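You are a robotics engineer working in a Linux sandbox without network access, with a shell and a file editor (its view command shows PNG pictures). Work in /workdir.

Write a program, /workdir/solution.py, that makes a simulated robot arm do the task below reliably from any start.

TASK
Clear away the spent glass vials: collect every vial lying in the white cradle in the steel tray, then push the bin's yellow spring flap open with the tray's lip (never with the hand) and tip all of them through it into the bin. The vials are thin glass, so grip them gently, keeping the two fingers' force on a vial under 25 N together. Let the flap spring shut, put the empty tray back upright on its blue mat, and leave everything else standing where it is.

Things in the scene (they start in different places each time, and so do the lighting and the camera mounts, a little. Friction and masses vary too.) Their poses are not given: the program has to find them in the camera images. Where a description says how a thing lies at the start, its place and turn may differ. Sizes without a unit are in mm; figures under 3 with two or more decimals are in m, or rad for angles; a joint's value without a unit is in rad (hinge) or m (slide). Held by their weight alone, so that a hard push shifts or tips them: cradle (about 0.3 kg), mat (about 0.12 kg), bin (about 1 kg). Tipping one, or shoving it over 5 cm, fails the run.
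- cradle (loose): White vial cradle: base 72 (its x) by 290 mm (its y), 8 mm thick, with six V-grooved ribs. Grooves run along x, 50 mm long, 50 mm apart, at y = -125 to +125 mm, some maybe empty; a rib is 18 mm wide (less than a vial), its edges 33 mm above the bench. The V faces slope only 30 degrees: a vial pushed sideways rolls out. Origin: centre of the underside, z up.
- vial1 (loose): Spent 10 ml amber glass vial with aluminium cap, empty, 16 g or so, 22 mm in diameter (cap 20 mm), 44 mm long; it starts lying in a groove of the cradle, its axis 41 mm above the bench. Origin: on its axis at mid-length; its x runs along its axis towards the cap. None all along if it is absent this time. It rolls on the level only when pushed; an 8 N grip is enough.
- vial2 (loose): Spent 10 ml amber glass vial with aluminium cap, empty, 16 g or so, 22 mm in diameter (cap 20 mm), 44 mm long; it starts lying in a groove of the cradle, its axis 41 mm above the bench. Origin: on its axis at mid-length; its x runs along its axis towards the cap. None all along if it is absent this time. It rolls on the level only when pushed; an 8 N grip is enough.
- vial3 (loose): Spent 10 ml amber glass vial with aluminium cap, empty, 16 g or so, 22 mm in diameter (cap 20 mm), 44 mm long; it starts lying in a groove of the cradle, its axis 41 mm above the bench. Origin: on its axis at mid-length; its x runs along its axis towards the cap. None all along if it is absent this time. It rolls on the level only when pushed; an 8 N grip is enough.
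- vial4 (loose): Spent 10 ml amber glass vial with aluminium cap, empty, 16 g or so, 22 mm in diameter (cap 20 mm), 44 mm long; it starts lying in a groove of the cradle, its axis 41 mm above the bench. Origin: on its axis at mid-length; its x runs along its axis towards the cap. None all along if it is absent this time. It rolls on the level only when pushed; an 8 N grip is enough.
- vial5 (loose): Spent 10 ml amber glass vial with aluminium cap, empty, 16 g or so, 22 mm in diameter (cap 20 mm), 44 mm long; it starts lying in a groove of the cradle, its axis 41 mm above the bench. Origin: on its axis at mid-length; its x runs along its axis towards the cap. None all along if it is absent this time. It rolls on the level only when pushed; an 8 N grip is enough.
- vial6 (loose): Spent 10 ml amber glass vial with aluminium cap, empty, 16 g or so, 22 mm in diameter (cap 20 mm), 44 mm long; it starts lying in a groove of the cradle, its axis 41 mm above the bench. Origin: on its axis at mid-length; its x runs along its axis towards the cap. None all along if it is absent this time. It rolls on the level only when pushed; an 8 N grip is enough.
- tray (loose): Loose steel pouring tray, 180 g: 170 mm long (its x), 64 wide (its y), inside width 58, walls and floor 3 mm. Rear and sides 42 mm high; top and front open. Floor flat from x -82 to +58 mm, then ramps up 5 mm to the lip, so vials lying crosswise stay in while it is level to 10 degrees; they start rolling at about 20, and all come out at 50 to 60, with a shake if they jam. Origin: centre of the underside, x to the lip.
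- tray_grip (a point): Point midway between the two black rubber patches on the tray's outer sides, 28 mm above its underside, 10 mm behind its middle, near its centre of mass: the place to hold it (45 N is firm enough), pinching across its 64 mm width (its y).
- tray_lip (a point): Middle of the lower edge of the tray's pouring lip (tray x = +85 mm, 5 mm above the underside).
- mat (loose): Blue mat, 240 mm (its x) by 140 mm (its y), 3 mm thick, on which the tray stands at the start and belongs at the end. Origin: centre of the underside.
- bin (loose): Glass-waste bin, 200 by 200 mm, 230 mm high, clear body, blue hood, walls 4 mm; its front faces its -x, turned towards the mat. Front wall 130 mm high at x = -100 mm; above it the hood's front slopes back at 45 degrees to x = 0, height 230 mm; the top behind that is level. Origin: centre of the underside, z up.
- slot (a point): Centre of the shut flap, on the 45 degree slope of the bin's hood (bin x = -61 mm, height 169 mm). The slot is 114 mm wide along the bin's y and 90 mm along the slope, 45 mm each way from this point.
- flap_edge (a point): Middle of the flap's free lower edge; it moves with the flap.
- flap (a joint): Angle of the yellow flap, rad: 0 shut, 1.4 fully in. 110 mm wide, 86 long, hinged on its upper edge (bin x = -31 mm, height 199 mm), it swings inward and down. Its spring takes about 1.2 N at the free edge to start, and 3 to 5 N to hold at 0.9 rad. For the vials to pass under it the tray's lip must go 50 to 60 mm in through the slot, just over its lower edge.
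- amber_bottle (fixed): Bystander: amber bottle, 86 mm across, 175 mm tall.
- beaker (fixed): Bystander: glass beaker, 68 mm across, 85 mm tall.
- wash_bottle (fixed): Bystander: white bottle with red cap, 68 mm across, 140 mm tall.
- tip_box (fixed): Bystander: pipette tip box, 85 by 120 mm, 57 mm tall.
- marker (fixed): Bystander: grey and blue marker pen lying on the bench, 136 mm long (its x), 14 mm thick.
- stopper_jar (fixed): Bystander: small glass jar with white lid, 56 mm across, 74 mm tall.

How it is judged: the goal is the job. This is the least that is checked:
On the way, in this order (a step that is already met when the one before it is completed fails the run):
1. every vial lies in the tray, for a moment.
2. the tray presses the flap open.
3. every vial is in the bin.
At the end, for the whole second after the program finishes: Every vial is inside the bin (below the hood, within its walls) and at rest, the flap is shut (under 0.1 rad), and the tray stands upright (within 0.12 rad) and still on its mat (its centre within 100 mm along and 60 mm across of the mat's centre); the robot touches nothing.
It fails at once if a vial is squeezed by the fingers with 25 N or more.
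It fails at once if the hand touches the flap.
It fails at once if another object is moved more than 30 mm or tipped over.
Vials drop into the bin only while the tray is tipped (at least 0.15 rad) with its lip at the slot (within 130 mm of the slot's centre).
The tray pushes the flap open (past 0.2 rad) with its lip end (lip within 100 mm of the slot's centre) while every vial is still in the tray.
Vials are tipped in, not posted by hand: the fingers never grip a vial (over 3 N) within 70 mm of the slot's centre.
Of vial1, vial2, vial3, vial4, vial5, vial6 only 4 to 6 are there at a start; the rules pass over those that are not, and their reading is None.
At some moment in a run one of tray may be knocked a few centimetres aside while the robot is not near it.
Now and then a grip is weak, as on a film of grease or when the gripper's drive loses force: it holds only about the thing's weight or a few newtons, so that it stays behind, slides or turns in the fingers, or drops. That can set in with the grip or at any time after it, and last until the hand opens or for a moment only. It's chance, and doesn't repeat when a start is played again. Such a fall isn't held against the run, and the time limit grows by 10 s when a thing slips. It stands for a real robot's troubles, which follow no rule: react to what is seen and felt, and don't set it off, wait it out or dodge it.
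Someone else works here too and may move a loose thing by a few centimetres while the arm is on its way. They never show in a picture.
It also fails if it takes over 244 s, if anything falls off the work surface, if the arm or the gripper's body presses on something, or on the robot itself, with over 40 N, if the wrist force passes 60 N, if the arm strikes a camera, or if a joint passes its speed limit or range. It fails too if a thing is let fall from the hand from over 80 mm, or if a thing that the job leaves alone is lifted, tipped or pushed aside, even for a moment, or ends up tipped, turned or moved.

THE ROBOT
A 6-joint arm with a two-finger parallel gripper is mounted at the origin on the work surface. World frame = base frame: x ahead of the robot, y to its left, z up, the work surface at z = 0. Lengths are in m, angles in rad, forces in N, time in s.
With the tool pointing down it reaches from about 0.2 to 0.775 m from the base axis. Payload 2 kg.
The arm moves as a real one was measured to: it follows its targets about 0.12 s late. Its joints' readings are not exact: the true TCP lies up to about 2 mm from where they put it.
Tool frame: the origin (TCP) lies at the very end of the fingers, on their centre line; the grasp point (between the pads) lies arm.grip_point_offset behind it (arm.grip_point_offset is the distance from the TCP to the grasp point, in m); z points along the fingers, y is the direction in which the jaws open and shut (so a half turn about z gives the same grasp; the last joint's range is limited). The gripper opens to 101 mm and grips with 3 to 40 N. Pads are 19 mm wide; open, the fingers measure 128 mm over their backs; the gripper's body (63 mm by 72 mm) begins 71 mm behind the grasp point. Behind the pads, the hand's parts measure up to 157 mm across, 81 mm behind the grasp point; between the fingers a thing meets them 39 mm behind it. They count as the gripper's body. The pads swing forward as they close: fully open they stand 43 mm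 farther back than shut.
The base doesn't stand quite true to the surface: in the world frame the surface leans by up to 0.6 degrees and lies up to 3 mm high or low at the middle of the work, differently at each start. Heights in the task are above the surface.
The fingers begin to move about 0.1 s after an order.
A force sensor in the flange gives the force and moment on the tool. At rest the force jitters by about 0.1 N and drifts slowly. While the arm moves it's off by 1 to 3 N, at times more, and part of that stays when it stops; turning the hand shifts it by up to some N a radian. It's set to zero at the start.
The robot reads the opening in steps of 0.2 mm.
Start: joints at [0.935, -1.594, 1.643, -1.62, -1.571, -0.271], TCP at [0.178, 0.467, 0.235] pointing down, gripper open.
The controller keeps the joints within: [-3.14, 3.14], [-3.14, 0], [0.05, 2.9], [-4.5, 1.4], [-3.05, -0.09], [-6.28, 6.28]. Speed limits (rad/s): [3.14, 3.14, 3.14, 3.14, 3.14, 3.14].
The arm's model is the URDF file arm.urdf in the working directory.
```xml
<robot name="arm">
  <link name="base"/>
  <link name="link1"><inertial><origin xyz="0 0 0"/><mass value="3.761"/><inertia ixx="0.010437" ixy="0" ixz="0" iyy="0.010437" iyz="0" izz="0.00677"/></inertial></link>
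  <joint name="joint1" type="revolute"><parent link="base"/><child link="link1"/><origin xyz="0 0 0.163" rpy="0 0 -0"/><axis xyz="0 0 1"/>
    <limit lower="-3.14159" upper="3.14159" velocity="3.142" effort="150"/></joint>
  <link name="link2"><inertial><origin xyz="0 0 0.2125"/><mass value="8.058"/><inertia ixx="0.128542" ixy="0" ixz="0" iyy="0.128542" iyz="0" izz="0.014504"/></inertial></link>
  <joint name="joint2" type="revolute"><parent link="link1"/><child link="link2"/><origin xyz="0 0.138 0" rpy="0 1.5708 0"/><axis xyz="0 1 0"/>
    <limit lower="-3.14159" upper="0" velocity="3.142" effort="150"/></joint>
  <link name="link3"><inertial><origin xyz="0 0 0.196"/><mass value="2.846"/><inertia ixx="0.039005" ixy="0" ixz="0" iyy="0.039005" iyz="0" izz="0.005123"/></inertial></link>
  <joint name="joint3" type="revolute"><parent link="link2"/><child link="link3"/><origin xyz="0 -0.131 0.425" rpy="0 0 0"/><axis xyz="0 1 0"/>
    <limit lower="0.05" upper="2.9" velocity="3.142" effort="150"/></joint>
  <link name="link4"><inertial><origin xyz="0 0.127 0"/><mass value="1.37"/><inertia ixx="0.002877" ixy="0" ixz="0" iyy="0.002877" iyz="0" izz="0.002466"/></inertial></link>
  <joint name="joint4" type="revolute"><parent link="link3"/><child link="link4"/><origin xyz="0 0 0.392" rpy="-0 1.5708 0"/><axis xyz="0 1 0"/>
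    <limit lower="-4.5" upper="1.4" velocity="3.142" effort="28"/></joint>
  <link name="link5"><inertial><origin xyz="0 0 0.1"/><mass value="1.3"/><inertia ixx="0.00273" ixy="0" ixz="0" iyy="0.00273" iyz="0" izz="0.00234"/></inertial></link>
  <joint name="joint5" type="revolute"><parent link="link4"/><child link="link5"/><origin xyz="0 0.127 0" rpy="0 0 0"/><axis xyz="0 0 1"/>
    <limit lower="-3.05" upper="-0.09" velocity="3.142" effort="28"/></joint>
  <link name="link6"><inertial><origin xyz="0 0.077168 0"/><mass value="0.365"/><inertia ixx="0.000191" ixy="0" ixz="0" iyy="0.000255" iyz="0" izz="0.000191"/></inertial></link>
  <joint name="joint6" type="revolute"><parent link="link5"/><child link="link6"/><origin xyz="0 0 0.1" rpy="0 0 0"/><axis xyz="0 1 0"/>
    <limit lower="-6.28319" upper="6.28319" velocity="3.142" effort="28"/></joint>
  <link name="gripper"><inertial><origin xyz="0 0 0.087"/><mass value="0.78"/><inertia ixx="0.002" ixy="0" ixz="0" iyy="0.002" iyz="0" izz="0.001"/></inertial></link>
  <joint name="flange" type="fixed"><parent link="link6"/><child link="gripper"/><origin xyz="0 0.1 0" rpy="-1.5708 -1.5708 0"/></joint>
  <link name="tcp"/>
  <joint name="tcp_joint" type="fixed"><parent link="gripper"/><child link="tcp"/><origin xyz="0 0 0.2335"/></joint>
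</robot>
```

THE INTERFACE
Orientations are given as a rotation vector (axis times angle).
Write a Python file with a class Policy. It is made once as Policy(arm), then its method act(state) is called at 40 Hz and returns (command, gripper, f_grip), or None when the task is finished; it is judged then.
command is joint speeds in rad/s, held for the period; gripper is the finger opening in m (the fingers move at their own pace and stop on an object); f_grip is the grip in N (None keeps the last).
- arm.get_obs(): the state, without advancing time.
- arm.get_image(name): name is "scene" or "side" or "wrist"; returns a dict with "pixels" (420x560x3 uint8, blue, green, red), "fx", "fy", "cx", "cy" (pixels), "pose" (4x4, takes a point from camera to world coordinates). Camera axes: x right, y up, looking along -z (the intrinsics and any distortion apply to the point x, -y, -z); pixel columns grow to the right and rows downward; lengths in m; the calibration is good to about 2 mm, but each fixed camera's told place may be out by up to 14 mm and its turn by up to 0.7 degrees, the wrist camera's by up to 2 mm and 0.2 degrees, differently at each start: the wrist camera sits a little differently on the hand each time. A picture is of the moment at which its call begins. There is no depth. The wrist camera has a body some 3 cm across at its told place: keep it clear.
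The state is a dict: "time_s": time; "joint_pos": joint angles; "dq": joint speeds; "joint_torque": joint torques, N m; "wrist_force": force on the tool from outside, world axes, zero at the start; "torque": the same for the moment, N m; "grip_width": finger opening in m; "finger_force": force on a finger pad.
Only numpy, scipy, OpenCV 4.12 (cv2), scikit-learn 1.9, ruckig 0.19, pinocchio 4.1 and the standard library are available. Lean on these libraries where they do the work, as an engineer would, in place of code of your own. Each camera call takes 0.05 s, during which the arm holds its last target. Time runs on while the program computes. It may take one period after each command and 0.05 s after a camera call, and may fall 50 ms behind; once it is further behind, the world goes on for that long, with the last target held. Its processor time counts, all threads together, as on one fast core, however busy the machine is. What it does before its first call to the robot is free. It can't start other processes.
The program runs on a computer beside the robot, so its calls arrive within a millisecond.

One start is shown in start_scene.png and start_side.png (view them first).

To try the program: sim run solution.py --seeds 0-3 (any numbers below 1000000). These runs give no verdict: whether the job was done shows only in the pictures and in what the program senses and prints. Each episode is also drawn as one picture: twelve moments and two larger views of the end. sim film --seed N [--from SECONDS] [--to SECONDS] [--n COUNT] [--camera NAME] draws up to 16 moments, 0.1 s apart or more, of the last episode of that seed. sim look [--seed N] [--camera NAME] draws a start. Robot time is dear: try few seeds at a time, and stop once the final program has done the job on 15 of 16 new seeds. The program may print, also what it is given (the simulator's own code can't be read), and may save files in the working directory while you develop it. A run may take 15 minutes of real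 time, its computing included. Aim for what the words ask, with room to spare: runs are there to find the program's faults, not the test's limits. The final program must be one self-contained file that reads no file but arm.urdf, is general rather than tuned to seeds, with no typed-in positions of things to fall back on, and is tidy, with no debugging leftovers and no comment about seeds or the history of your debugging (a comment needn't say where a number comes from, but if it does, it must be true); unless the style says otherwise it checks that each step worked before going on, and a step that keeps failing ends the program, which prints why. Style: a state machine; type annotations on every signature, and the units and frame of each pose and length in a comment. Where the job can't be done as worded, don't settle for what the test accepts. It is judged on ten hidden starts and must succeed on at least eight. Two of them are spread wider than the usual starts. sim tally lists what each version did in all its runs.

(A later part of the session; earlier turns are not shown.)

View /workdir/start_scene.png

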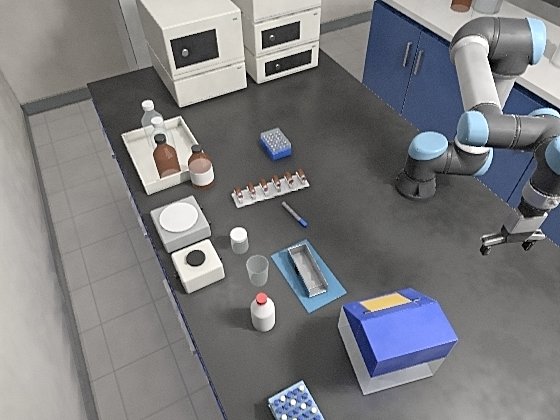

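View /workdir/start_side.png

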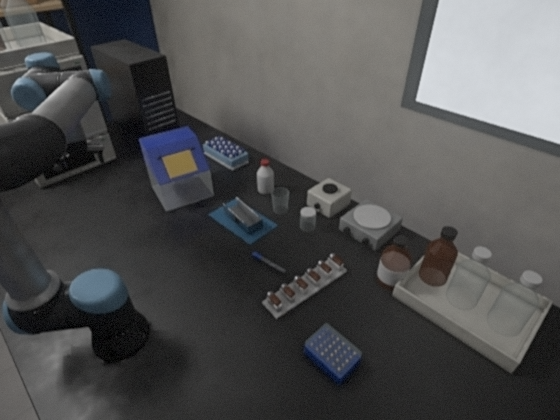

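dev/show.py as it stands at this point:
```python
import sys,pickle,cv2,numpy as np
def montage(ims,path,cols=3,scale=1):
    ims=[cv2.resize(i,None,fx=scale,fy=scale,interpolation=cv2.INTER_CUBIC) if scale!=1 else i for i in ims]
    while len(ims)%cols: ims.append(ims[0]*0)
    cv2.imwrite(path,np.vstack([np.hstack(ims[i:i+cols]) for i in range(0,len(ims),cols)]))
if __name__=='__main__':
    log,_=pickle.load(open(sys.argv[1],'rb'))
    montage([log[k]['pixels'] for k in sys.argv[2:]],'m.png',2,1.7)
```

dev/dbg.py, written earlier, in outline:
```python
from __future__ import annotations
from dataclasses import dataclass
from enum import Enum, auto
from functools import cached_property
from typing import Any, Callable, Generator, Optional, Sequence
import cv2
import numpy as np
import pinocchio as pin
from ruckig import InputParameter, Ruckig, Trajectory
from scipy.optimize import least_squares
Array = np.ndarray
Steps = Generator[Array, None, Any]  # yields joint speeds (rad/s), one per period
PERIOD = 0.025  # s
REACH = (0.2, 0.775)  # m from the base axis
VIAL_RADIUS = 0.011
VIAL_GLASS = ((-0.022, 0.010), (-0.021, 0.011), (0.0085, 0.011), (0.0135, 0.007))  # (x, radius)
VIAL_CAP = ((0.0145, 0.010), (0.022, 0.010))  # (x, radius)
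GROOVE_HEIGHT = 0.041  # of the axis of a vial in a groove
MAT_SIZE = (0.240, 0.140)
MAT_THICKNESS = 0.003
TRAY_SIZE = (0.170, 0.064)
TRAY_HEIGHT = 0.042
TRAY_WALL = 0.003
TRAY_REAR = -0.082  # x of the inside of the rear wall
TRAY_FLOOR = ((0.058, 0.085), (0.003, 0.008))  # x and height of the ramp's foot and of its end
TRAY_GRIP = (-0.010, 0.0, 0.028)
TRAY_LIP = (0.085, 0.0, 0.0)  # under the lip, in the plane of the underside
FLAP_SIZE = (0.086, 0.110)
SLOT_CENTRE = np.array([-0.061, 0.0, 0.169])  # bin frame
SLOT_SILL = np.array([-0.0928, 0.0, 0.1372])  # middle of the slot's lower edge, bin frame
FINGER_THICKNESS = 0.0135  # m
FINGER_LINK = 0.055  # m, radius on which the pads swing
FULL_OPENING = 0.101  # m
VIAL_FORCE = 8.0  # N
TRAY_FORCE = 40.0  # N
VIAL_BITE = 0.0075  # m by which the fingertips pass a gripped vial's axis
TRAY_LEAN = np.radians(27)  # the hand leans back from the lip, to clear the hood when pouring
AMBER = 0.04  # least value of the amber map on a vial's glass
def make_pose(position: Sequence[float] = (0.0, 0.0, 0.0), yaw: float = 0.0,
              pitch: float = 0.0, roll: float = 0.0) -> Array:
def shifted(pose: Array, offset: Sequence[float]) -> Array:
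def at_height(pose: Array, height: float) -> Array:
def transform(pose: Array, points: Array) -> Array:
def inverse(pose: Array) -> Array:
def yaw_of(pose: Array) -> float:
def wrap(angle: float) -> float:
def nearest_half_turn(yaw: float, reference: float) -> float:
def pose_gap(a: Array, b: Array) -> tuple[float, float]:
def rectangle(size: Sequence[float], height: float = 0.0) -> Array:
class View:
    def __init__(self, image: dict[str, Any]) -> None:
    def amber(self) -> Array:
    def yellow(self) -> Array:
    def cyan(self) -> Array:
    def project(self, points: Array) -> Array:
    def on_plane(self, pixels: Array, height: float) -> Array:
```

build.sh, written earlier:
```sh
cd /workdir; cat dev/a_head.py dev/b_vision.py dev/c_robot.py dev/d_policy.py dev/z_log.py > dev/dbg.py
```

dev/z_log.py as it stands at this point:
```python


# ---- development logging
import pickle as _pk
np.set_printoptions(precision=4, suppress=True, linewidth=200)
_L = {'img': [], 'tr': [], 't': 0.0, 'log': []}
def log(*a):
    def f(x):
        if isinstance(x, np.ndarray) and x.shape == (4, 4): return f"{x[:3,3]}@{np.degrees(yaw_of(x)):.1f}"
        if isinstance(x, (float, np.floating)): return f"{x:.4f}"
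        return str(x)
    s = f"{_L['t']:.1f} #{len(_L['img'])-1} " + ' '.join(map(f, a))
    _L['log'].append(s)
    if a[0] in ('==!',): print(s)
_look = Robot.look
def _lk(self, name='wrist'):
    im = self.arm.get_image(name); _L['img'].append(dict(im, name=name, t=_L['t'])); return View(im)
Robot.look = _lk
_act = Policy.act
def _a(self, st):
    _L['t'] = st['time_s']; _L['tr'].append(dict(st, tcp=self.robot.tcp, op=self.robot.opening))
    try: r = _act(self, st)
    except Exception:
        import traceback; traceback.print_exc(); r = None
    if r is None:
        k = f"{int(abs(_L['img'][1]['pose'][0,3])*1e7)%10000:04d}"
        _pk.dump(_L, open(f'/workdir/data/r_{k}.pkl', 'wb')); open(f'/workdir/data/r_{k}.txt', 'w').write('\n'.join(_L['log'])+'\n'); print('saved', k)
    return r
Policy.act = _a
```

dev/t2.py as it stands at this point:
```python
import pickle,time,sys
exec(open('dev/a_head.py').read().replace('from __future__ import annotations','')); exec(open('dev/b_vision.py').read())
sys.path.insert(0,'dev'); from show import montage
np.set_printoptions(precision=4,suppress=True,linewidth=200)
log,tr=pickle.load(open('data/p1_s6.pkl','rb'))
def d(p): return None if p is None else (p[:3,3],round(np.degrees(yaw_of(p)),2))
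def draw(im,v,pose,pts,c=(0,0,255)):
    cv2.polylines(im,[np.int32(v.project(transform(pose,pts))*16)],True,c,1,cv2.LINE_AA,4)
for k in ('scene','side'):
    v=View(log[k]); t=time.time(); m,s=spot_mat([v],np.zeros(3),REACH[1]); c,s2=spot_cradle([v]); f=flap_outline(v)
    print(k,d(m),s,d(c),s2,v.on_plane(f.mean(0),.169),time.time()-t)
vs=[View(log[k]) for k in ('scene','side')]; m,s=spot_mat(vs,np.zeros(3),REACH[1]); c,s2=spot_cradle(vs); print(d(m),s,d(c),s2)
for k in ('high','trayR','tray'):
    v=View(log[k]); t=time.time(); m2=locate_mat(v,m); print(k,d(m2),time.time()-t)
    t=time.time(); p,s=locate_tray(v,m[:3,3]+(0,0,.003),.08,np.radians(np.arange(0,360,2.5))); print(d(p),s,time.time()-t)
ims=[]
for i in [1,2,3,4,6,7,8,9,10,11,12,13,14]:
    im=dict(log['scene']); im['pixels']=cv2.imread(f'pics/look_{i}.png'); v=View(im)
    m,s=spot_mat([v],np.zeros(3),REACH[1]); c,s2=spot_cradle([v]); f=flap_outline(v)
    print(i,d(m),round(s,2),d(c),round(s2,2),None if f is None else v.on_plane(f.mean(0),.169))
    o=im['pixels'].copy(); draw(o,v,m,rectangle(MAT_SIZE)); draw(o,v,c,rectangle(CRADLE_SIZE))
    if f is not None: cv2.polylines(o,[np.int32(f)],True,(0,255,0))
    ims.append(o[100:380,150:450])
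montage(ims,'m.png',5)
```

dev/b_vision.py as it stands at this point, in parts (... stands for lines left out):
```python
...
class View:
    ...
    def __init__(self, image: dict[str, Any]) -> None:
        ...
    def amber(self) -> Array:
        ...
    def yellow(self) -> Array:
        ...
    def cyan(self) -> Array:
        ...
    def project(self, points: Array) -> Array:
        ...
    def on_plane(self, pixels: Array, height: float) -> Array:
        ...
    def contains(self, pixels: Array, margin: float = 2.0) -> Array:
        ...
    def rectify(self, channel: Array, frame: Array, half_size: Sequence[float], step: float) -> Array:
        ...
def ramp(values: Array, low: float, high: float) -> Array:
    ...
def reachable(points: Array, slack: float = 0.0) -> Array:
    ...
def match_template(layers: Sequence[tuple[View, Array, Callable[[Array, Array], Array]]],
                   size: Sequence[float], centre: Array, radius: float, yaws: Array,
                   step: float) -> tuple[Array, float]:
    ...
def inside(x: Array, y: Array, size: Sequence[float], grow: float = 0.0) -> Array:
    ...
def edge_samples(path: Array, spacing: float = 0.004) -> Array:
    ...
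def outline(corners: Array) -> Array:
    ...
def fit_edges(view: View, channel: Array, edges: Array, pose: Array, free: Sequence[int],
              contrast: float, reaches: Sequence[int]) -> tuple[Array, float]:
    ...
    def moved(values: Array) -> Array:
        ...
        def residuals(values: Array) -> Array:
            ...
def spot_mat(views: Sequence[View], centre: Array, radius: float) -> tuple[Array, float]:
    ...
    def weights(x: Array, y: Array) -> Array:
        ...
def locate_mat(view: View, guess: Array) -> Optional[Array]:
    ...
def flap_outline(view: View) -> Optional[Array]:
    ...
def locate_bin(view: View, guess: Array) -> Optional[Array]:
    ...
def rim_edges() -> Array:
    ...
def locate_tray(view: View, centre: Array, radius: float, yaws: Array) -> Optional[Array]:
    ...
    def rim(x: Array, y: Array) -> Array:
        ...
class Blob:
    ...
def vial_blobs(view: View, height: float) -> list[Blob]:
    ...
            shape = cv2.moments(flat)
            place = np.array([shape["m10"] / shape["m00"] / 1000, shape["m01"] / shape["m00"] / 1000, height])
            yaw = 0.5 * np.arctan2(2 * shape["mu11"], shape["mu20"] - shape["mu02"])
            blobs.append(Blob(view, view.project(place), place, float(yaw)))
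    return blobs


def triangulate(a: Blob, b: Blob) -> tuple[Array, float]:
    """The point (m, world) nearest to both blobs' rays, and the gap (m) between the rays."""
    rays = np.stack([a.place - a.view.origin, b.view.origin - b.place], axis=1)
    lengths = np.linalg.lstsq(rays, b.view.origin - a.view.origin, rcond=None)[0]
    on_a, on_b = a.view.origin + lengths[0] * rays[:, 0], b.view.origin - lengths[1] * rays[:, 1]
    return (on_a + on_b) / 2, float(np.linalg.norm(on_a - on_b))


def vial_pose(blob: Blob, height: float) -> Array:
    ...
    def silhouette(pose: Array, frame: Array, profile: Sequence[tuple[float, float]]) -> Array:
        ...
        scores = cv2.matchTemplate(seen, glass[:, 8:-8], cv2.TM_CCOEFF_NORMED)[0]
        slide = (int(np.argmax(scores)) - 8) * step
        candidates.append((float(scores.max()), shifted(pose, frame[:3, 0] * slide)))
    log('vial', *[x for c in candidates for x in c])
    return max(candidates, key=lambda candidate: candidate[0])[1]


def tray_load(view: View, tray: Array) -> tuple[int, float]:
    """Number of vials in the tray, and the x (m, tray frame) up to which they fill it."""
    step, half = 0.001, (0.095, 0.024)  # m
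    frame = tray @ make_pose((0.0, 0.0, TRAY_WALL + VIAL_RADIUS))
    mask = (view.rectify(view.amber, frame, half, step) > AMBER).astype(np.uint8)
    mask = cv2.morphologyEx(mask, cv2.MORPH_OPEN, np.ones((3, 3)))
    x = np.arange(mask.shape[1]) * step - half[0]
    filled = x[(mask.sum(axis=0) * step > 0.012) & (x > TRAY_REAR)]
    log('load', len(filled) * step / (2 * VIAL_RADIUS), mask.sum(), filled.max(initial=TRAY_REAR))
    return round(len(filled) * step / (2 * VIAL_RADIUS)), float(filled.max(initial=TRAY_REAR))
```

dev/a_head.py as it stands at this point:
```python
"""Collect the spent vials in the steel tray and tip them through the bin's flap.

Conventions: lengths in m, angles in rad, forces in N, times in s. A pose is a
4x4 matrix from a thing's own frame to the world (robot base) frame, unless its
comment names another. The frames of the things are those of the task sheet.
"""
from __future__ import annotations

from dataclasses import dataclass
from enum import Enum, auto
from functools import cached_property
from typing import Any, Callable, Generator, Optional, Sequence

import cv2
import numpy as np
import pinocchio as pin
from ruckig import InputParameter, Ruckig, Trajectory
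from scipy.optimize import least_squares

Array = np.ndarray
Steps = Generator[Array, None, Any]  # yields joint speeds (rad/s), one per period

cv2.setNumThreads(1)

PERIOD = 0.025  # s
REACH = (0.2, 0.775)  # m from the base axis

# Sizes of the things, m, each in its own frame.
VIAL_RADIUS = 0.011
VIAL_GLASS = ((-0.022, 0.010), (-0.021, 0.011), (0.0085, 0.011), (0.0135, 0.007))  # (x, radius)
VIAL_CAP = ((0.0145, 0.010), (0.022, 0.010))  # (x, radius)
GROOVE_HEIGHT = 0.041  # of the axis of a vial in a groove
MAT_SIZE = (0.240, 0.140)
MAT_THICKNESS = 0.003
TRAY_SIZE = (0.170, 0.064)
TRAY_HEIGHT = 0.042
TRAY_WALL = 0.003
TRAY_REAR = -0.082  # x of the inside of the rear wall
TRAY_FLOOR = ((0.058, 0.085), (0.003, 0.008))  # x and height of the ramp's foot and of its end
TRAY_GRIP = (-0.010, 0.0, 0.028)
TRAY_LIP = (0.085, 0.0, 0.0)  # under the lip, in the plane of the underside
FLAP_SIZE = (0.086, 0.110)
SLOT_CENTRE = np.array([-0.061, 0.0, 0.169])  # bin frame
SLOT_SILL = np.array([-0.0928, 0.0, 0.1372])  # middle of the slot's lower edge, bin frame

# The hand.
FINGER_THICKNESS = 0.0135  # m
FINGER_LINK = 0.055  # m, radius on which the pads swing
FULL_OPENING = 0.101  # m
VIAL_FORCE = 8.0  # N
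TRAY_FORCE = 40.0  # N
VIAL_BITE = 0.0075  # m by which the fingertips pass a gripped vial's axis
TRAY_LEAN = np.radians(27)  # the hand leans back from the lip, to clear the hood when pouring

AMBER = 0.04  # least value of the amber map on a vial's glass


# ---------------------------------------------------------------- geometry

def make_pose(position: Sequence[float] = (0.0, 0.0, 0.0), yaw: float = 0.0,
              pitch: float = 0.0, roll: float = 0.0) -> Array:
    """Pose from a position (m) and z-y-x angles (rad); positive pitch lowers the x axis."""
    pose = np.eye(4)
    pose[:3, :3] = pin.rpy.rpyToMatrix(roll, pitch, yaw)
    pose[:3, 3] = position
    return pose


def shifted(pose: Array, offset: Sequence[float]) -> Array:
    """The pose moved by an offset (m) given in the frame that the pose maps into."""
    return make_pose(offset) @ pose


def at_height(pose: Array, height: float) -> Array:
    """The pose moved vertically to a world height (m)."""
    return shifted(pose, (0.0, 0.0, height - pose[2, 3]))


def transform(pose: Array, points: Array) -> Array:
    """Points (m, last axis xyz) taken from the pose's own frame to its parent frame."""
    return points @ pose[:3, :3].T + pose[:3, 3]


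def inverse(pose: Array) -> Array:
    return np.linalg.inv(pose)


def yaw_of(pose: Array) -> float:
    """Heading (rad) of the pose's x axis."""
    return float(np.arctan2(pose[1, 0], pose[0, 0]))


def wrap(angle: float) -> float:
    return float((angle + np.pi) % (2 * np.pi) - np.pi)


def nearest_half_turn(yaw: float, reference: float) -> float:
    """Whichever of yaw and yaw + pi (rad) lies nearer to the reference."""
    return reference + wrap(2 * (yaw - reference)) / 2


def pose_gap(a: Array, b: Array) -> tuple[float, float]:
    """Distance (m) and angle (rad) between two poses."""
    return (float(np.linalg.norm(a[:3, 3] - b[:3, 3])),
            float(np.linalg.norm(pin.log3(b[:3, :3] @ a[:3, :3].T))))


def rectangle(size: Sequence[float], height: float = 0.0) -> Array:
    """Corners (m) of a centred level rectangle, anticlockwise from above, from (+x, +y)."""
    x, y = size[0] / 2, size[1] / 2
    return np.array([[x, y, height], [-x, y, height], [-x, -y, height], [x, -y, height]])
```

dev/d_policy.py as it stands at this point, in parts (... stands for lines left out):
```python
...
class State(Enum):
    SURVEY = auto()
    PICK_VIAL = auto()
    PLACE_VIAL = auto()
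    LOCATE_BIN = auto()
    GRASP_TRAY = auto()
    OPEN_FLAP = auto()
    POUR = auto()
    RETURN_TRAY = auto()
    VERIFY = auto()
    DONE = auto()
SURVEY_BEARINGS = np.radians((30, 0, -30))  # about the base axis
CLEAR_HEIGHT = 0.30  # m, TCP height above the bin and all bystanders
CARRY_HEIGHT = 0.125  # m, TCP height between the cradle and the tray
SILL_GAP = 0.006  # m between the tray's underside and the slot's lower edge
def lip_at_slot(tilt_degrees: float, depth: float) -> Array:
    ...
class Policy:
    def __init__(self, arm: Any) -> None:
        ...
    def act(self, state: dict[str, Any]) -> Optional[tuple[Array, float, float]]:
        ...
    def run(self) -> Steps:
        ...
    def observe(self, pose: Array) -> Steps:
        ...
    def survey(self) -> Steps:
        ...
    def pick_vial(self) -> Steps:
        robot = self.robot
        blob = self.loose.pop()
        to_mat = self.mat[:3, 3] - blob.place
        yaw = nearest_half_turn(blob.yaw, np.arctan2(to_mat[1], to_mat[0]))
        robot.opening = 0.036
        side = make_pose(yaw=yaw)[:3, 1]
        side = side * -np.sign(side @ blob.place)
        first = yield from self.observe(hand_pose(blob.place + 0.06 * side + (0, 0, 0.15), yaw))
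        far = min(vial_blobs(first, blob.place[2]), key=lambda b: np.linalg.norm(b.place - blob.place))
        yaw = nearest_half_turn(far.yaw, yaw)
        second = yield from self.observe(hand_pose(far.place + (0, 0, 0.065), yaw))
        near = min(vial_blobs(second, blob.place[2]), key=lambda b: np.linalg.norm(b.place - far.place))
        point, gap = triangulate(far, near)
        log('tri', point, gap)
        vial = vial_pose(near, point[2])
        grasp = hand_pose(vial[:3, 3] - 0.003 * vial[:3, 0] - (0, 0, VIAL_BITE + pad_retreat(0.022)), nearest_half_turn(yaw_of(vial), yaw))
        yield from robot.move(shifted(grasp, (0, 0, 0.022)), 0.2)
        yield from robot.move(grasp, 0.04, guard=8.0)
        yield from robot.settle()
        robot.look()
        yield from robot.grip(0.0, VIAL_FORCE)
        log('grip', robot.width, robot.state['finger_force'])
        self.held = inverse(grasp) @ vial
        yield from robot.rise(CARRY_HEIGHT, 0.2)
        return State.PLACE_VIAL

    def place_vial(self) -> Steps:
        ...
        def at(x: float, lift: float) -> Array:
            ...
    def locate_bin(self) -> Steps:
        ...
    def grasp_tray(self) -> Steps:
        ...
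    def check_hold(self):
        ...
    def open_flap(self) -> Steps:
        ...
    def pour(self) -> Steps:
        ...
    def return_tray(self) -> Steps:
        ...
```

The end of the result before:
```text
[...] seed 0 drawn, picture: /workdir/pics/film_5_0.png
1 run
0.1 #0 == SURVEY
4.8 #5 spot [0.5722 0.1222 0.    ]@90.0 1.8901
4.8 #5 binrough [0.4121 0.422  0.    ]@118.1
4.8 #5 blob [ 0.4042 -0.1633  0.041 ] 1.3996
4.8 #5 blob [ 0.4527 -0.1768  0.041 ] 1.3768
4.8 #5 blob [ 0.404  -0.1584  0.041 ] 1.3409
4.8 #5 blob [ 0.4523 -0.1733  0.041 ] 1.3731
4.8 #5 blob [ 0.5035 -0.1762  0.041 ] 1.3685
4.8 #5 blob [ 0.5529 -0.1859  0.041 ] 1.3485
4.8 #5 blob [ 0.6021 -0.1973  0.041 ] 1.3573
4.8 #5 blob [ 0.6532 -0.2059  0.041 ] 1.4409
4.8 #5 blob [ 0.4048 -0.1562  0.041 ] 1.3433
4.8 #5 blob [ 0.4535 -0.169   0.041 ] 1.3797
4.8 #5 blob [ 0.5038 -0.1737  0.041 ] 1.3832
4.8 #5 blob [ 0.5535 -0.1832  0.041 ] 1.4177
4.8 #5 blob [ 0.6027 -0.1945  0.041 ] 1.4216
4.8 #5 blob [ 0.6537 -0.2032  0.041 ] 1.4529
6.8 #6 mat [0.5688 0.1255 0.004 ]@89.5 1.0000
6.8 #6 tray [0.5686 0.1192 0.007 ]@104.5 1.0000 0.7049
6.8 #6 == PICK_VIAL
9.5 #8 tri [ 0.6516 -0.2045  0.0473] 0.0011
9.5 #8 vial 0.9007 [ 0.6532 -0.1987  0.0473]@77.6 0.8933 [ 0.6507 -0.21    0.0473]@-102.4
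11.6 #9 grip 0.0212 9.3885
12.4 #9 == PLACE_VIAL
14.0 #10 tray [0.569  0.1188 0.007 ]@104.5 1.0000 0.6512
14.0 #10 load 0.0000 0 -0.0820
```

```bash
cd /workdir; cat > dev/v.py <<'E'
import sys,pickle,cv2,numpy as np
sys.path.insert(0,'dev'); from show import montage
L=pickle.load(open(f'data/r_{sys.argv[1]}.pkl','rb'))
idx=[int(i) for i in sys.argv[2:]]
ims=[cv2.putText(L['img'][i]['pixels'].copy(),f"#{i} {L['img'][i]['t']:.1f}",(5,15),0,.5,(0,255,255)) for i in idx]
montage(ims,'m.png',3 if len(ims)>4 else 2,1 if len(ims)>4 else 1.5)
E
cat > dev/f.py <<'E'
import sys,pickle,numpy as np
np.set_printoptions(precision=3,suppress=True,linewidth=200)
L=pickle.load(open(f'data/r_{sys.argv[1]}.pkl','rb'))
tr=[s for s in L['tr'] if float(sys.argv[2])<=s['time_s']<=float(sys.argv[3])]
for s in tr[::int(sys.argv[4])]: print(f"{s['time_s']:.2f}",np.round(s['tcp'][:3,3]*1000,1),np.round(s['wrist_force'],1),np.round(s['torque'],2),f"{s['grip_width']*1000:.1f} {s['finger_force']:.1f}")
E
python3 dev/v.py 4390 3 4 5 6 7 8 9 10; python3 dev/f.py 4390 9.5 12 4;  python3 dev/f.py 4390 15.5 18 2
```

View /workdir/m.png

```text
9.50 [ 652.1 -205.9  106. ] [-1.8  0.2 -0.3] [0.   0.05 0.01] 36.0 0.0
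9.65 [ 652.1 -205.8  104.7] [-1.6 -0.2  0.3] [-0.01  0.05  0.01] 36.0 0.0
9.75 [ 652.2 -205.    96.7] [-1.7 -0.4  0.8] [-0.02  0.06  0.01] 36.0 0.0
9.85 [ 652.3 -203.7   82.3] [-1.4  0.2  1.7] [-0.01  0.05 -0.  ] 36.0 0.0
9.95 [ 652.4 -202.4   68.3] [-1.8  0.7 -0.2] [-0.01  0.05  0.01] 36.0 0.0
10.05 [ 652.5 -201.7   61.1] [-1.5  1.5 -0.8] [0.02 0.04 0.  ] 36.0 0.0
10.15 [ 652.5 -201.7   60.1] [-1.   1.  -0.9] [0.02 0.03 0.  ] 36.0 0.0
10.25 [ 652.5 -201.7   59.8] [-1.8  0.2  0.3] [-0.    0.04  0.01] 36.0 0.0
10.35 [ 652.5 -201.7   58.2] [-1.2 -0.3  0.2] [-0.01  0.04  0.  ] 36.0 0.0
10.45 [ 652.5 -201.7   55.1] [-1.4  0.7  0. ] [0.   0.04 0.  ] 36.0 0.0
10.55 [ 652.5 -201.7   51.1] [-1.   0.3  0.7] [0.01 0.05 0.  ] 36.0 0.0
10.65 [ 652.5 -201.7   47.1] [-0.8 -0.2  0.9] [-0.    0.04  0.  ] 36.0 0.0
10.75 [ 652.5 -201.7   43.1] [-1.7 -0.2  0.8] [0.   0.05 0.  ] 36.0 0.0
10.85 [ 652.5 -201.7   40. ] [-1.7 -0.  -0.1] [0.01 0.05 0.  ] 36.0 0.0
10.95 [ 652.5 -201.7   38.4] [-0.9  0.1 -0.2] [0.01 0.04 0.  ] 36.0 0.0
11.05 [ 652.5 -201.7   38.1] [-0.8  0.4 -0.1] [-0.    0.04  0.01] 36.0 0.0
11.15 [ 652.5 -201.7   38.1] [-1.5  0.2 -0.3] [-0.    0.05  0.  ] 36.0 0.0
11.30 [ 652.5 -201.7   38.1] [-1.4  0.1  0.1] [-0.01  0.05  0.01] 36.0 0.0
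11.40 [ 652.5 -201.7   38.1] [-1.6  0.1  0.2] [-0.    0.05  0.  ] 27.8 0.0
11.50 [ 652.5 -201.7   38.1] [-2.4  0.6  0.7] [0.08 0.31 0.  ] 21.2 9.4
11.60 [ 652.5 -201.7   38.1] [-2.4  0.4  0.9] [0.07 0.31 0.  ] 21.2 9.4
11.70 [ 652.5 -201.7   40.7] [-1.5 -0.  -0.7] [ 0.    0.05 -0.  ] 21.2 9.3
11.80 [ 652.5 -201.7   50.7] [-1.2  0.4 -0.8] [ 0.01  0.03 -0.  ] 21.2 9.3
11.90 [ 652.5 -201.7   68.1] [-0.5 -0.3 -1.5] [0.   0.03 0.  ] 21.2 9.3
12.00 [ 652.5 -201.7   88.1] [-0.8 -0.7 -1.6] [-0.    0.03  0.  ] 21.2 9.3
15.50 [574.1  87.1  25.8] [ 6.  -4.9  0.6] [-0.16 -0.19 -0.06] 21.2 9.3
15.55 [574.1  87.1  22.8] [ 5.6 -5.4 -0.4] [-0.17 -0.2  -0.06] 21.2 9.3
15.60 [574.1  87.1  20.1] [ 6.4 -5.2  0.4] [-0.17 -0.2  -0.06] 21.2 9.3
15.65 [574.1  87.1  17.9] [ 6.8 -5.3 -0.4] [-0.15 -0.21 -0.06] 21.2 9.3
15.70 [574.1  87.1  16.3] [ 6.  -4.2  0.3] [-0.15 -0.21 -0.06] 21.2 9.3
15.75 [574.1  87.1  15.3] [ 6.6 -4.7 -0.3] [-0.16 -0.2  -0.06] 21.2 9.3
15.80 [574.1  87.1  14.9] [ 5.8 -4.  -0.4] [-0.15 -0.2  -0.06] 21.2 9.3
15.85 [574.1  87.1  14.8] [ 5.6 -4.3 -0. ] [-0.16 -0.19 -0.05] 21.2 9.3
15.90 [574.1  87.1  14.8] [ 5.8 -4.3  0.2] [-0.14 -0.19 -0.05] 21.2 9.3
15.95 [574.1  87.1  14.7] [ 5.4 -3.9  2.4] [-0.14 -0.06 -0.05] 21.2 9.5
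16.00 [574.1  87.1  14.5] [ 5.4 -4.1  3.1] [-0.16 -0.03 -0.05] 21.2 9.5
16.05 [574.1  87.1  14.3] [ 4.8 -4.3  4.2] [-0.16  0.04 -0.06] 21.2 9.6
16.10 [574.1  87.1  14. ] [ 5.1 -4.1  6.8] [-0.17  0.17 -0.05] 21.2 9.8
16.15 [574.1  87.1  13.8] [ 4.4 -4.3  8.8] [-0.18  0.29 -0.06] 21.2 10.1
16.20 [574.6  87.   14.7] [ 4.1 -4.5 10.5] [-0.19  0.38 -0.06] 21.2 10.2
```

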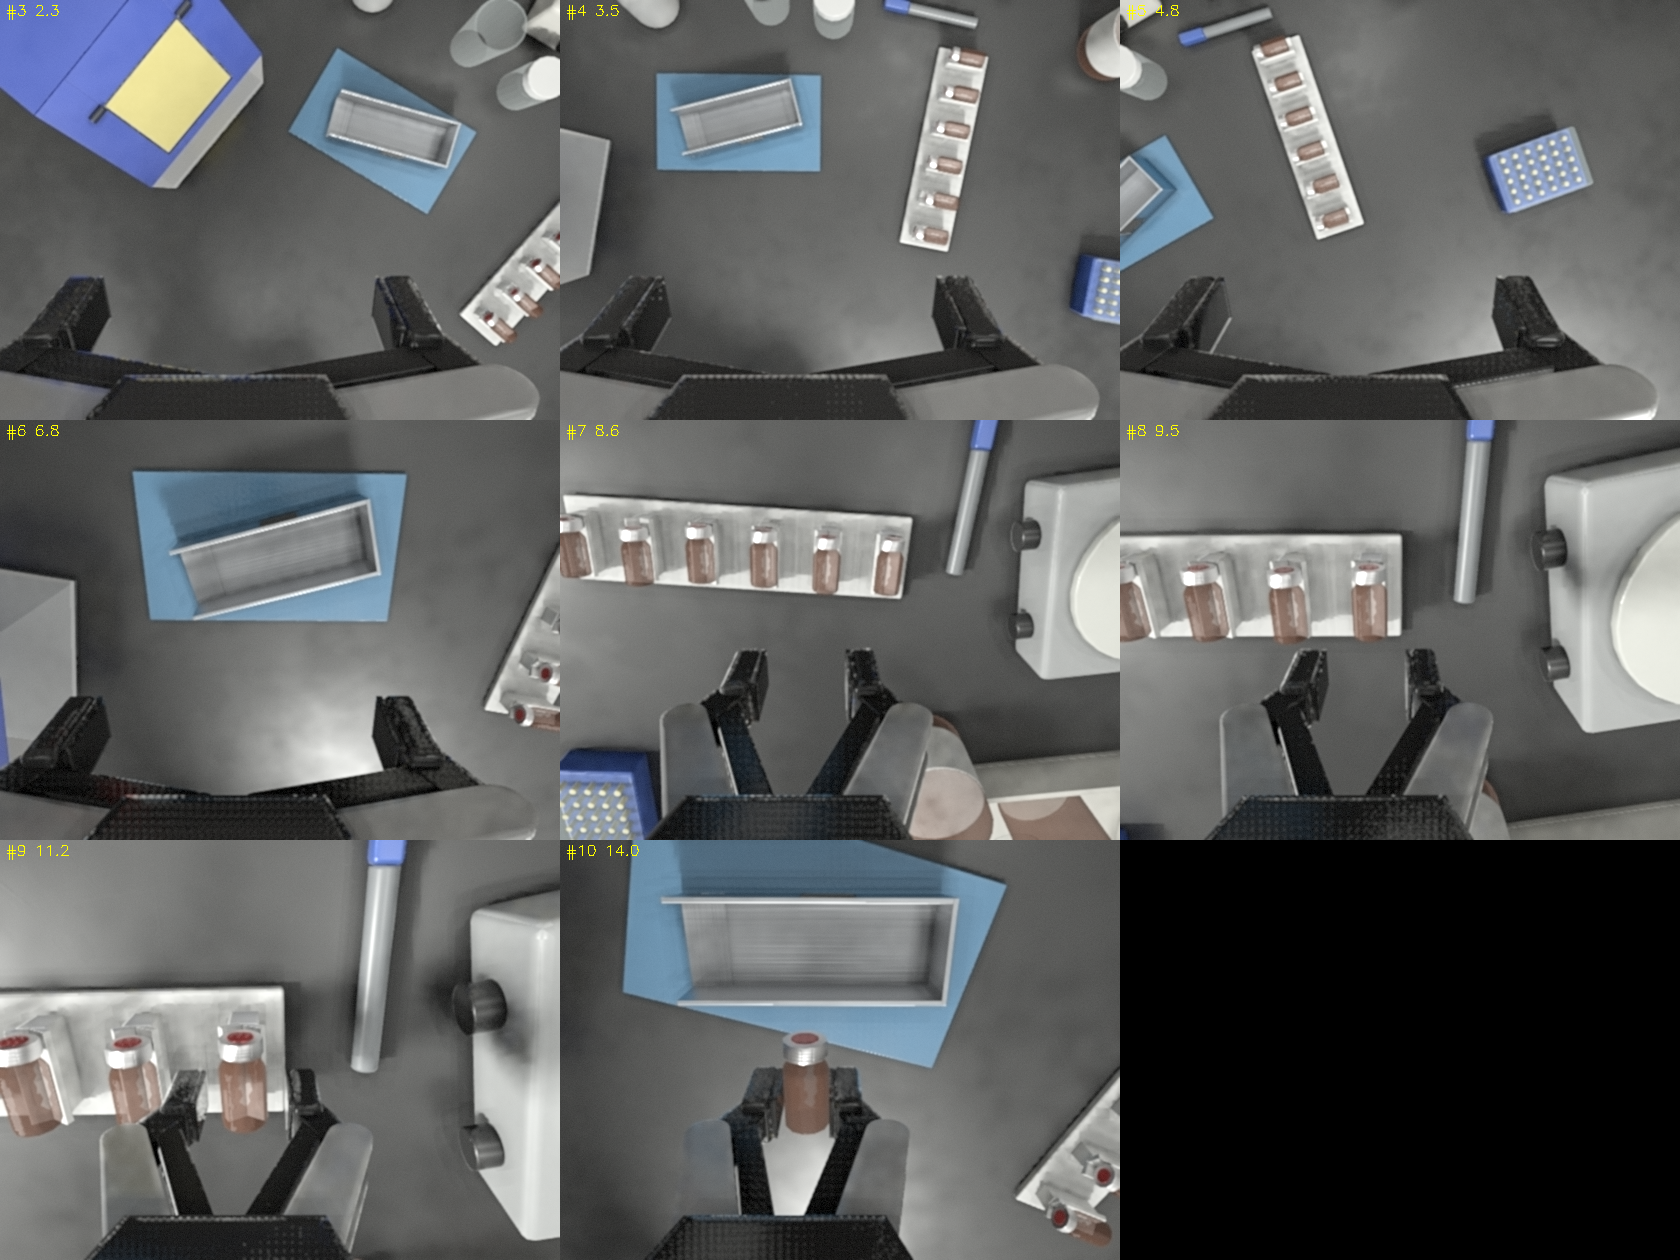

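```bash
cd /workdir; cat > dev/env.py <<'E'
import pickle,time,sys
sys.path.insert(0,'dev'); from show import montage
import dbg; from dbg import *
def d(p): return None if p is None else (p[:3,3],round(float(np.degrees(yaw_of(p))),2))
def load(k): return pickle.load(open(f'data/r_{k}.pkl','rb'))
def draw(im,v,pose,pts,c=(0,0,255)):
    cv2.polylines(im,[np.int32(v.project(transform(pose,pts))*16)],True,c,1,cv2.LINE_AA,4)
E
cat > dev/t5.py <<'E'
exec(open('dev/env.py').read())
L=load('4390'); V=[View(i) for i in L['img']]
for i in (4,5,7,8,9):
    v=V[i]; p,s=fit_edges(v,v.green,outline(rectangle((.072,.29),.008)),make_pose((.528,-.175,.004),np.radians(78.6)),(0,1,2,5),8,(20,10,5,3,3)); print(i,d(p),s)
for i in (3,4,6,10):
    v=V[i]; p,s=fit_edges(v,v.blue,outline(rectangle(MAT_SIZE,.003)),make_pose((.569,.1255,.004),np.radians(89.5)),(0,1,2,5),2,(10,5,3,3)); print(i,'mat',d(p),s)
    p,s=fit_edges(v,v.red,rim_edges(),make_pose((.569,.119,.007),np.radians(104.5)),(0,1,2,5),2,(5,3,3)); print(i,'tray',d(p),s)
for ia,ib in ((7,8),(7,9),(8,9)):
  for b in vial_blobs(V[ib],.045):
    a=min(vial_blobs(V[ia],.045),key=lambda x:np.linalg.norm(x.place-b.place))
    n=np.array([-np.sin(1.37),np.cos(1.37),0]); f=lambda z:(a.view.on_plane(a.pixel,z)-b.view.on_plane(b.pixel,z))@n
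    print(ia,ib,triangulate(a,b),f(0)/(f(0)-f(1)),np.degrees([a.yaw,b.yaw]))
ims=[cv2.cvtColor(np.clip(V[i].amber*1000+50,0,255).astype(np.uint8),cv2.COLOR_GRAY2BGR) for i in (4,7,8,10)]
montage(ims,'m.png',2,1.5)
E
python3 dev/t5.py
```

View /workdir/m.png

```text
4 (array([ 0.5275, -0.1753,  0.0057]), 78.83) 0.9888888888888889
5 (array([ 0.5265, -0.1778,  0.0085]), 78.92) 1.0
7 (array([ 0.5296, -0.1761,  0.0045]), 78.87) 0.8944444444444445
8 (array([ 0.5301, -0.176 ,  0.0035]), 78.93) 0.5777777777777777
9 (array([ 0.5303, -0.1759,  0.0032]), 78.83) 0.3611111111111111
3 mat (array([0.5688, 0.1259, 0.0043]), 89.33) 0.9842105263157894
3 tray (array([0.5677, 0.1209, 0.0108]), 104.51) 0.99
4 mat (array([0.5683, 0.1246, 0.0065]), 89.46) 1.0
4 tray (array([0.5685, 0.1186, 0.0081]), 104.27) 1.0
6 mat (array([0.5688, 0.1255, 0.0041]), 89.53) 1.0
6 tray (array([0.5688, 0.1194, 0.0077]), 104.52) 1.0
10 mat (array([0.5688, 0.1251, 0.0039]), 89.52) 0.7368421052631579
10 tray (array([0.5691, 0.1189, 0.0073]), 104.49) 1.0
7 8 (array([ 0.6022, -0.1971,  0.0461]), 0.000389188765326961) 0.045627443682671125 [78.1645 75.0887]
7 8 (array([ 0.6516, -0.2045,  0.0473]), 0.0010947486574035803) 0.044981007158128174 [78.5931 77.5647]
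7 8 (array([ 0.5534, -0.1853,  0.0457]), 0.0006584115548168413) 0.04516992008094719 [78.3384 73.9749]
7 9 (array([ 0.6014, -0.1963,  0.0426]), 0.0031551734733867576) 0.04671099280314431 [78.1645 56.6737]
7 9 (array([ 0.6517, -0.2041,  0.0484]), 0.0010875787153793825) 0.04519427270437973 [78.5931 77.0982]
8 9 (array([ 0.5961, -0.2013,  0.0311]), 0.0028025421051895857) 0.049159339586007614 [75.0887 56.6737]
8 9 (array([ 0.6519, -0.2049,  0.0479]), 4.032569063769415e-05) 0.04663819823229169 [77.5647 77.0982]
```

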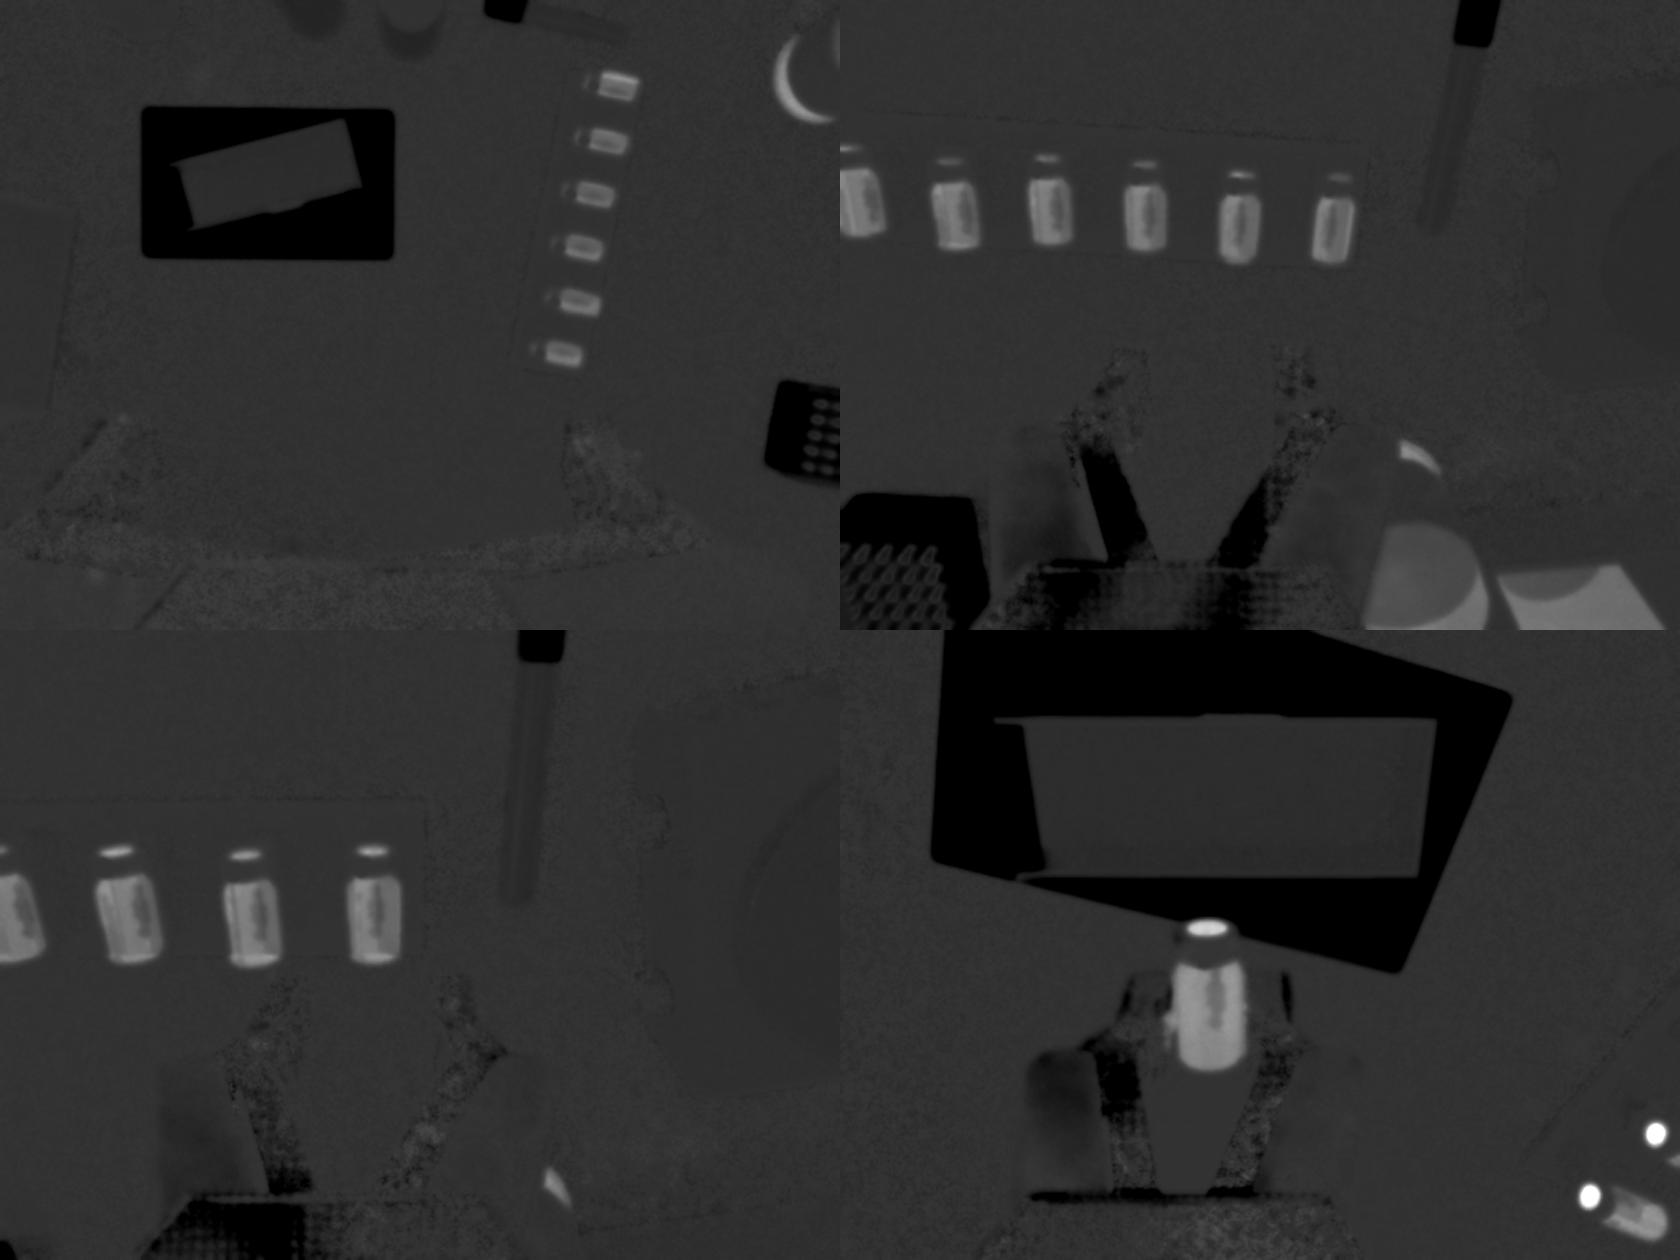

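```bash
cd /workdir; python3 - <<'E'
s=open('dev/b_vision.py').read()
a=s.index('def triangulate'); b=s.index('def tray_load')
s=s[:a]+'''def vial_pose(far: Blob, near: Blob) -> Array:
    """Pose of a lying vial from two views, set apart across its axis.

    The height is where the views agree across the axis. The near view looks along the axis
    at a slant, so it shows the red septum exactly when the cap points towards the camera.
    """
    across = make_pose(yaw=near.yaw)[:3, 1]
    low, high = ((far.view.on_plane(far.pixel, z) - near.view.on_plane(near.pixel, z)) @ across for z in (0, 1))
    glass = near.view.on_plane(near.pixel, low / (low - high))
    to_camera = near.view.origin - glass
    pose = make_pose(glass, nearest_half_turn(near.yaw, np.arctan2(to_camera[1], to_camera[0])))
    cap_end = pose @ make_pose((GLASS_OFFSET + VIAL_LENGTH / 2, 0.0, 0.0))
    log('septum', near.view.rectify(near.view.amber, cap_end, (0.004, 0.002), 0.001).mean(axis=0))
    if near.view.rectify(near.view.amber, cap_end, (0.003, 0.002), 0.001).mean(axis=0).max() < AMBER:
        pose = pose @ make_pose(yaw=np.pi)
    return pose @ make_pose((GLASS_OFFSET, 0.0, 0.0))


'''+s[b:]
open('dev/b_vision.py','w').write(s)
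s=open('dev/a_head.py').read()
a=s.index('VIAL_GLASS'); b=s.index('GROOVE_HEIGHT')
s=s[:a]+'''VIAL_LENGTH = 0.044
GLASS_OFFSET = 0.006  # from the middle of the visible glass to the vial's origin
'''+s[b:]
s=s.replace('AMBER = 0.04','AMBER = 0.03').replace('VIAL_FORCE = 8.0','VIAL_FORCE = 7.0')
open('dev/a_head.py','w').write(s)
s=open('dev/d_policy.py').read()
s=s.replace('''        point, gap = triangulate(far, near)
        log('tri', point, gap)
        vial = vial_pose(near, point[2])
''','''        vial = vial_pose(far, near)
        log('vial', vial)
''')
open('dev/d_policy.py','w').write(s)
E
sh dev/build.sh; sim run dev/dbg.py --seeds 0; grep -v blob $(ls -t data/*.txt | head -1)
```

```text
seed 0: ran (108.17 s, 0.27 s of it while the program computed)
  peaks (forces smoothed over 0.04 s; joint_speed as a share of its limit): {'wrist_N': 5.3, 'joint_speed': 0.7}; upsets: ['tray knocked at 42.0 s']
  printed:
    saved 4390
seed 0 drawn, picture: /workdir/pics/film_6_0.png
1 run
0.1 #0 == SURVEY
4.8 #5 spot [0.5722 0.1222 0.    ]@90.0 1.8901
4.8 #5 binrough [0.4121 0.422  0.    ]@118.1
6.8 #6 mat [0.5688 0.1255 0.004 ]@89.5 1.0000
6.8 #6 tray [0.5687 0.1192 0.007 ]@104.5 1.0000 0.7058
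6.8 #6 == PICK_VIAL
9.5 #8 septum [0.0033 0.0049 0.0133 0.0383 0.0798 0.1    0.0822 0.0509 0.0253]
9.5 #8 vial [ 0.6527 -0.1998  0.0455]@77.9
11.5 #9 grip 0.0214 8.2017
12.3 #9 == PLACE_VIAL
14.0 #10 tray [0.569  0.1188 0.007 ]@104.5 1.0000 0.6535
14.0 #10 load 0.0000 0 -0.0820
17.6 #11 == PICK_VIAL
20.0 #13 septum [0.0027 0.0034 0.0067 0.0226 0.055  0.0801 0.0714 0.0455 0.0222]
20.0 #13 vial [ 0.6034 -0.1918  0.0461]@77.6
22.1 #14 grip 0.0214 8.2091
22.9 #14 == PLACE_VIAL
24.4 #15 tray [0.569  0.1188 0.007 ]@104.4 0.9950 0.6612
24.4 #15 load 1.0000 829 -0.0230
29.0 #16 == PICK_VIAL
31.5 #18 septum [0.0024 0.0042 0.0113 0.0341 0.0798 0.1037 0.081  0.0491 0.024 ]
31.5 #18 vial [ 0.5547 -0.1807  0.0449]@78.2
33.6 #19 grip 0.0214 8.2754
34.4 #19 == PLACE_VIAL
35.9 #20 tray [0.5689 0.1186 0.007 ]@104.5 0.9650 0.6742
35.9 #20 load 1.9091 1669 -0.0230
39.9 #21 == PICK_VIAL
42.4 #23 septum [0.0028 0.004  0.0089 0.0245 0.0579 0.0767 0.0619 0.0402 0.0218]
42.4 #23 vial [ 0.5057 -0.1713  0.0446]@77.5
44.5 #24 grip 0.0214 8.4619
45.3 #24 == PLACE_VIAL
46.8 #25 tray [0.5794 0.0866 0.007 ]@104.4 0.9050 0.6598
46.8 #25 load 3.0455 2515 0.0200
51.4 #26 == PICK_VIAL
53.9 #28 septum [0.0023 0.0026 0.0033 0.0089 0.026  0.0509 0.0617 0.055  0.0336]
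53.9 #28 vial [ 0.4555 -0.167   0.0448]@77.6
56.0 #29 grip 0.0214 8.3318
56.8 #29 == PLACE_VIAL
58.2 #30 tray [0.5793 0.0862 0.007 ]@104.5 1.0000 0.6847
58.2 #30 load 3.9545 3351 0.0210
62.4 #31 == PICK_VIAL
65.0 #33 septum [0.0022 0.0024 0.0043 0.0111 0.0284 0.0474 0.0496 0.0349 0.0188]
65.0 #33 vial [ 0.4074 -0.1536  0.0451]@77.0
67.1 #34 grip 0.0214 8.5115
67.9 #34 == PLACE_VIAL
69.4 #35 tray [0.5796 0.0859 0.007 ]@104.5 0.9900 0.7020
69.4 #35 load 5.0000 4186 0.0440
73.6 #36 == LOCATE_BIN
75.7 #37 bin [0.4584 0.4275 0.0075]@80.1 1.0000
75.7 #38 == GRASP_TRAY
78.0 #39 tray [0.5786 0.0871 0.007 ]@104.5 0.9650 0.6842
78.0 #39 load 6.0455 4838 0.0670
80.7 #39 grip 0.0634 44.8720
80.7 #40 hold [-0.0006  0.0016 -0.    ] [ 0.0005  0.11   -0.0288] 0.4450 [  2.0122 -14.3777   0.9525] 0.0634 44.8720
80.7 #40 load 6.0455 5006 0.0800
82.3 #41 hold [-0.0007  0.0017 -0.    ] [0.0012 0.114  0.0751] 0.4700 [  1.2309 -13.5616  -6.7674] 0.0634 45.0970
82.3 #41 load 6.1364 5057 0.0810
82.3 #41 == OPEN_FLAP
85.8 #42 hold [-0.0006  0.0017  0.    ] [-0.0001  0.0755  0.1899] 0.4300 [ -1.0724 -15.1325  -6.8286] 0.0634 45.1126
85.8 #42 load 6.1364 5180 0.0810
88.5 #45 hold [-0.0002 -0.     -0.0003] [-0.      0.0128  1.4501] 0.3200 [ -2.0624 -17.6157  -5.4286] 0.0634 45.1273
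88.5 #45 load 6.4545 5435 0.0950
88.5 #45 == POUR
90.5 #46 hold [-0.0008  0.0016  0.0001] [-0.      0.0523  0.1321] 0.3600 [ -1.9963 -17.1104  -3.2883] 0.0634 45.2758
90.5 #46 load 6.5455 5478 0.0950
92.5 #47 hold [-0.0007  0.0014  0.    ] [ 0.0002 -0.0179 -0.0097] 0.4350 [ -1.9413 -18.6534  -0.2889] 0.0634 45.2603
92.5 #47 load 6.4091 5344 0.0950
93.7 #48 hold [-0.0002  0.0015  0.0002] [-0.0001 -0.143   0.0599] 0.4550 [ -1.9202 -16.6027   2.4323] 0.0634 45.1655
93.7 #48 load 6.1364 5133 0.0950
94.9 #49 hold [-0.0005  0.0016  0.0002] [-0.0001 -0.2107  0.1761] 0.4750 [ -1.2615 -14.0261   5.7177] 0.0634 45.3918
94.9 #49 load 6.0455 5103 0.0950
96.0 #50 hold [-0.0004  0.0016  0.0002] [-0.0001 -0.1896  0.1389] 0.4900 [ -1.3319 -14.1296   5.6833] 0.0634 45.3938
96.0 #50 load 6.0455 5119 0.0950
98.0 #51 hold [-0.0002  0.0016  0.0002] [-0.     -0.0828  0.1497] 0.4750 [ -0.8215 -17.7785   1.0912] 0.0634 45.2457
98.0 #51 load 6.2727 5244 0.0950
100.0 #52 hold [-0.0007  0.0016  0.    ] [-0.      0.0388  0.1373] 0.3700 [ -1.3154 -16.9247  -2.1531] 0.0634 45.3407
100.0 #52 load 5.5000 4553 0.0950
102.2 #53 hold [-0.0004  0.0017  0.    ] [-0.      0.1035  0.2157] 0.4400 [ -0.8381 -14.3344  -5.8202] 0.0634 45.4406
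102.2 #53 load 3.4545 2897 0.0220
102.2 #53 == RETURN_TRAY
105.3 #54 hold [-0.0004  0.0017 -0.0001] [0.0005 0.0711 0.1027] 0.5400 [ -0.2923 -14.5691  -4.612 ] 0.0634 45.3758
105.3 #54 load 3.4545 2868 0.0220
```

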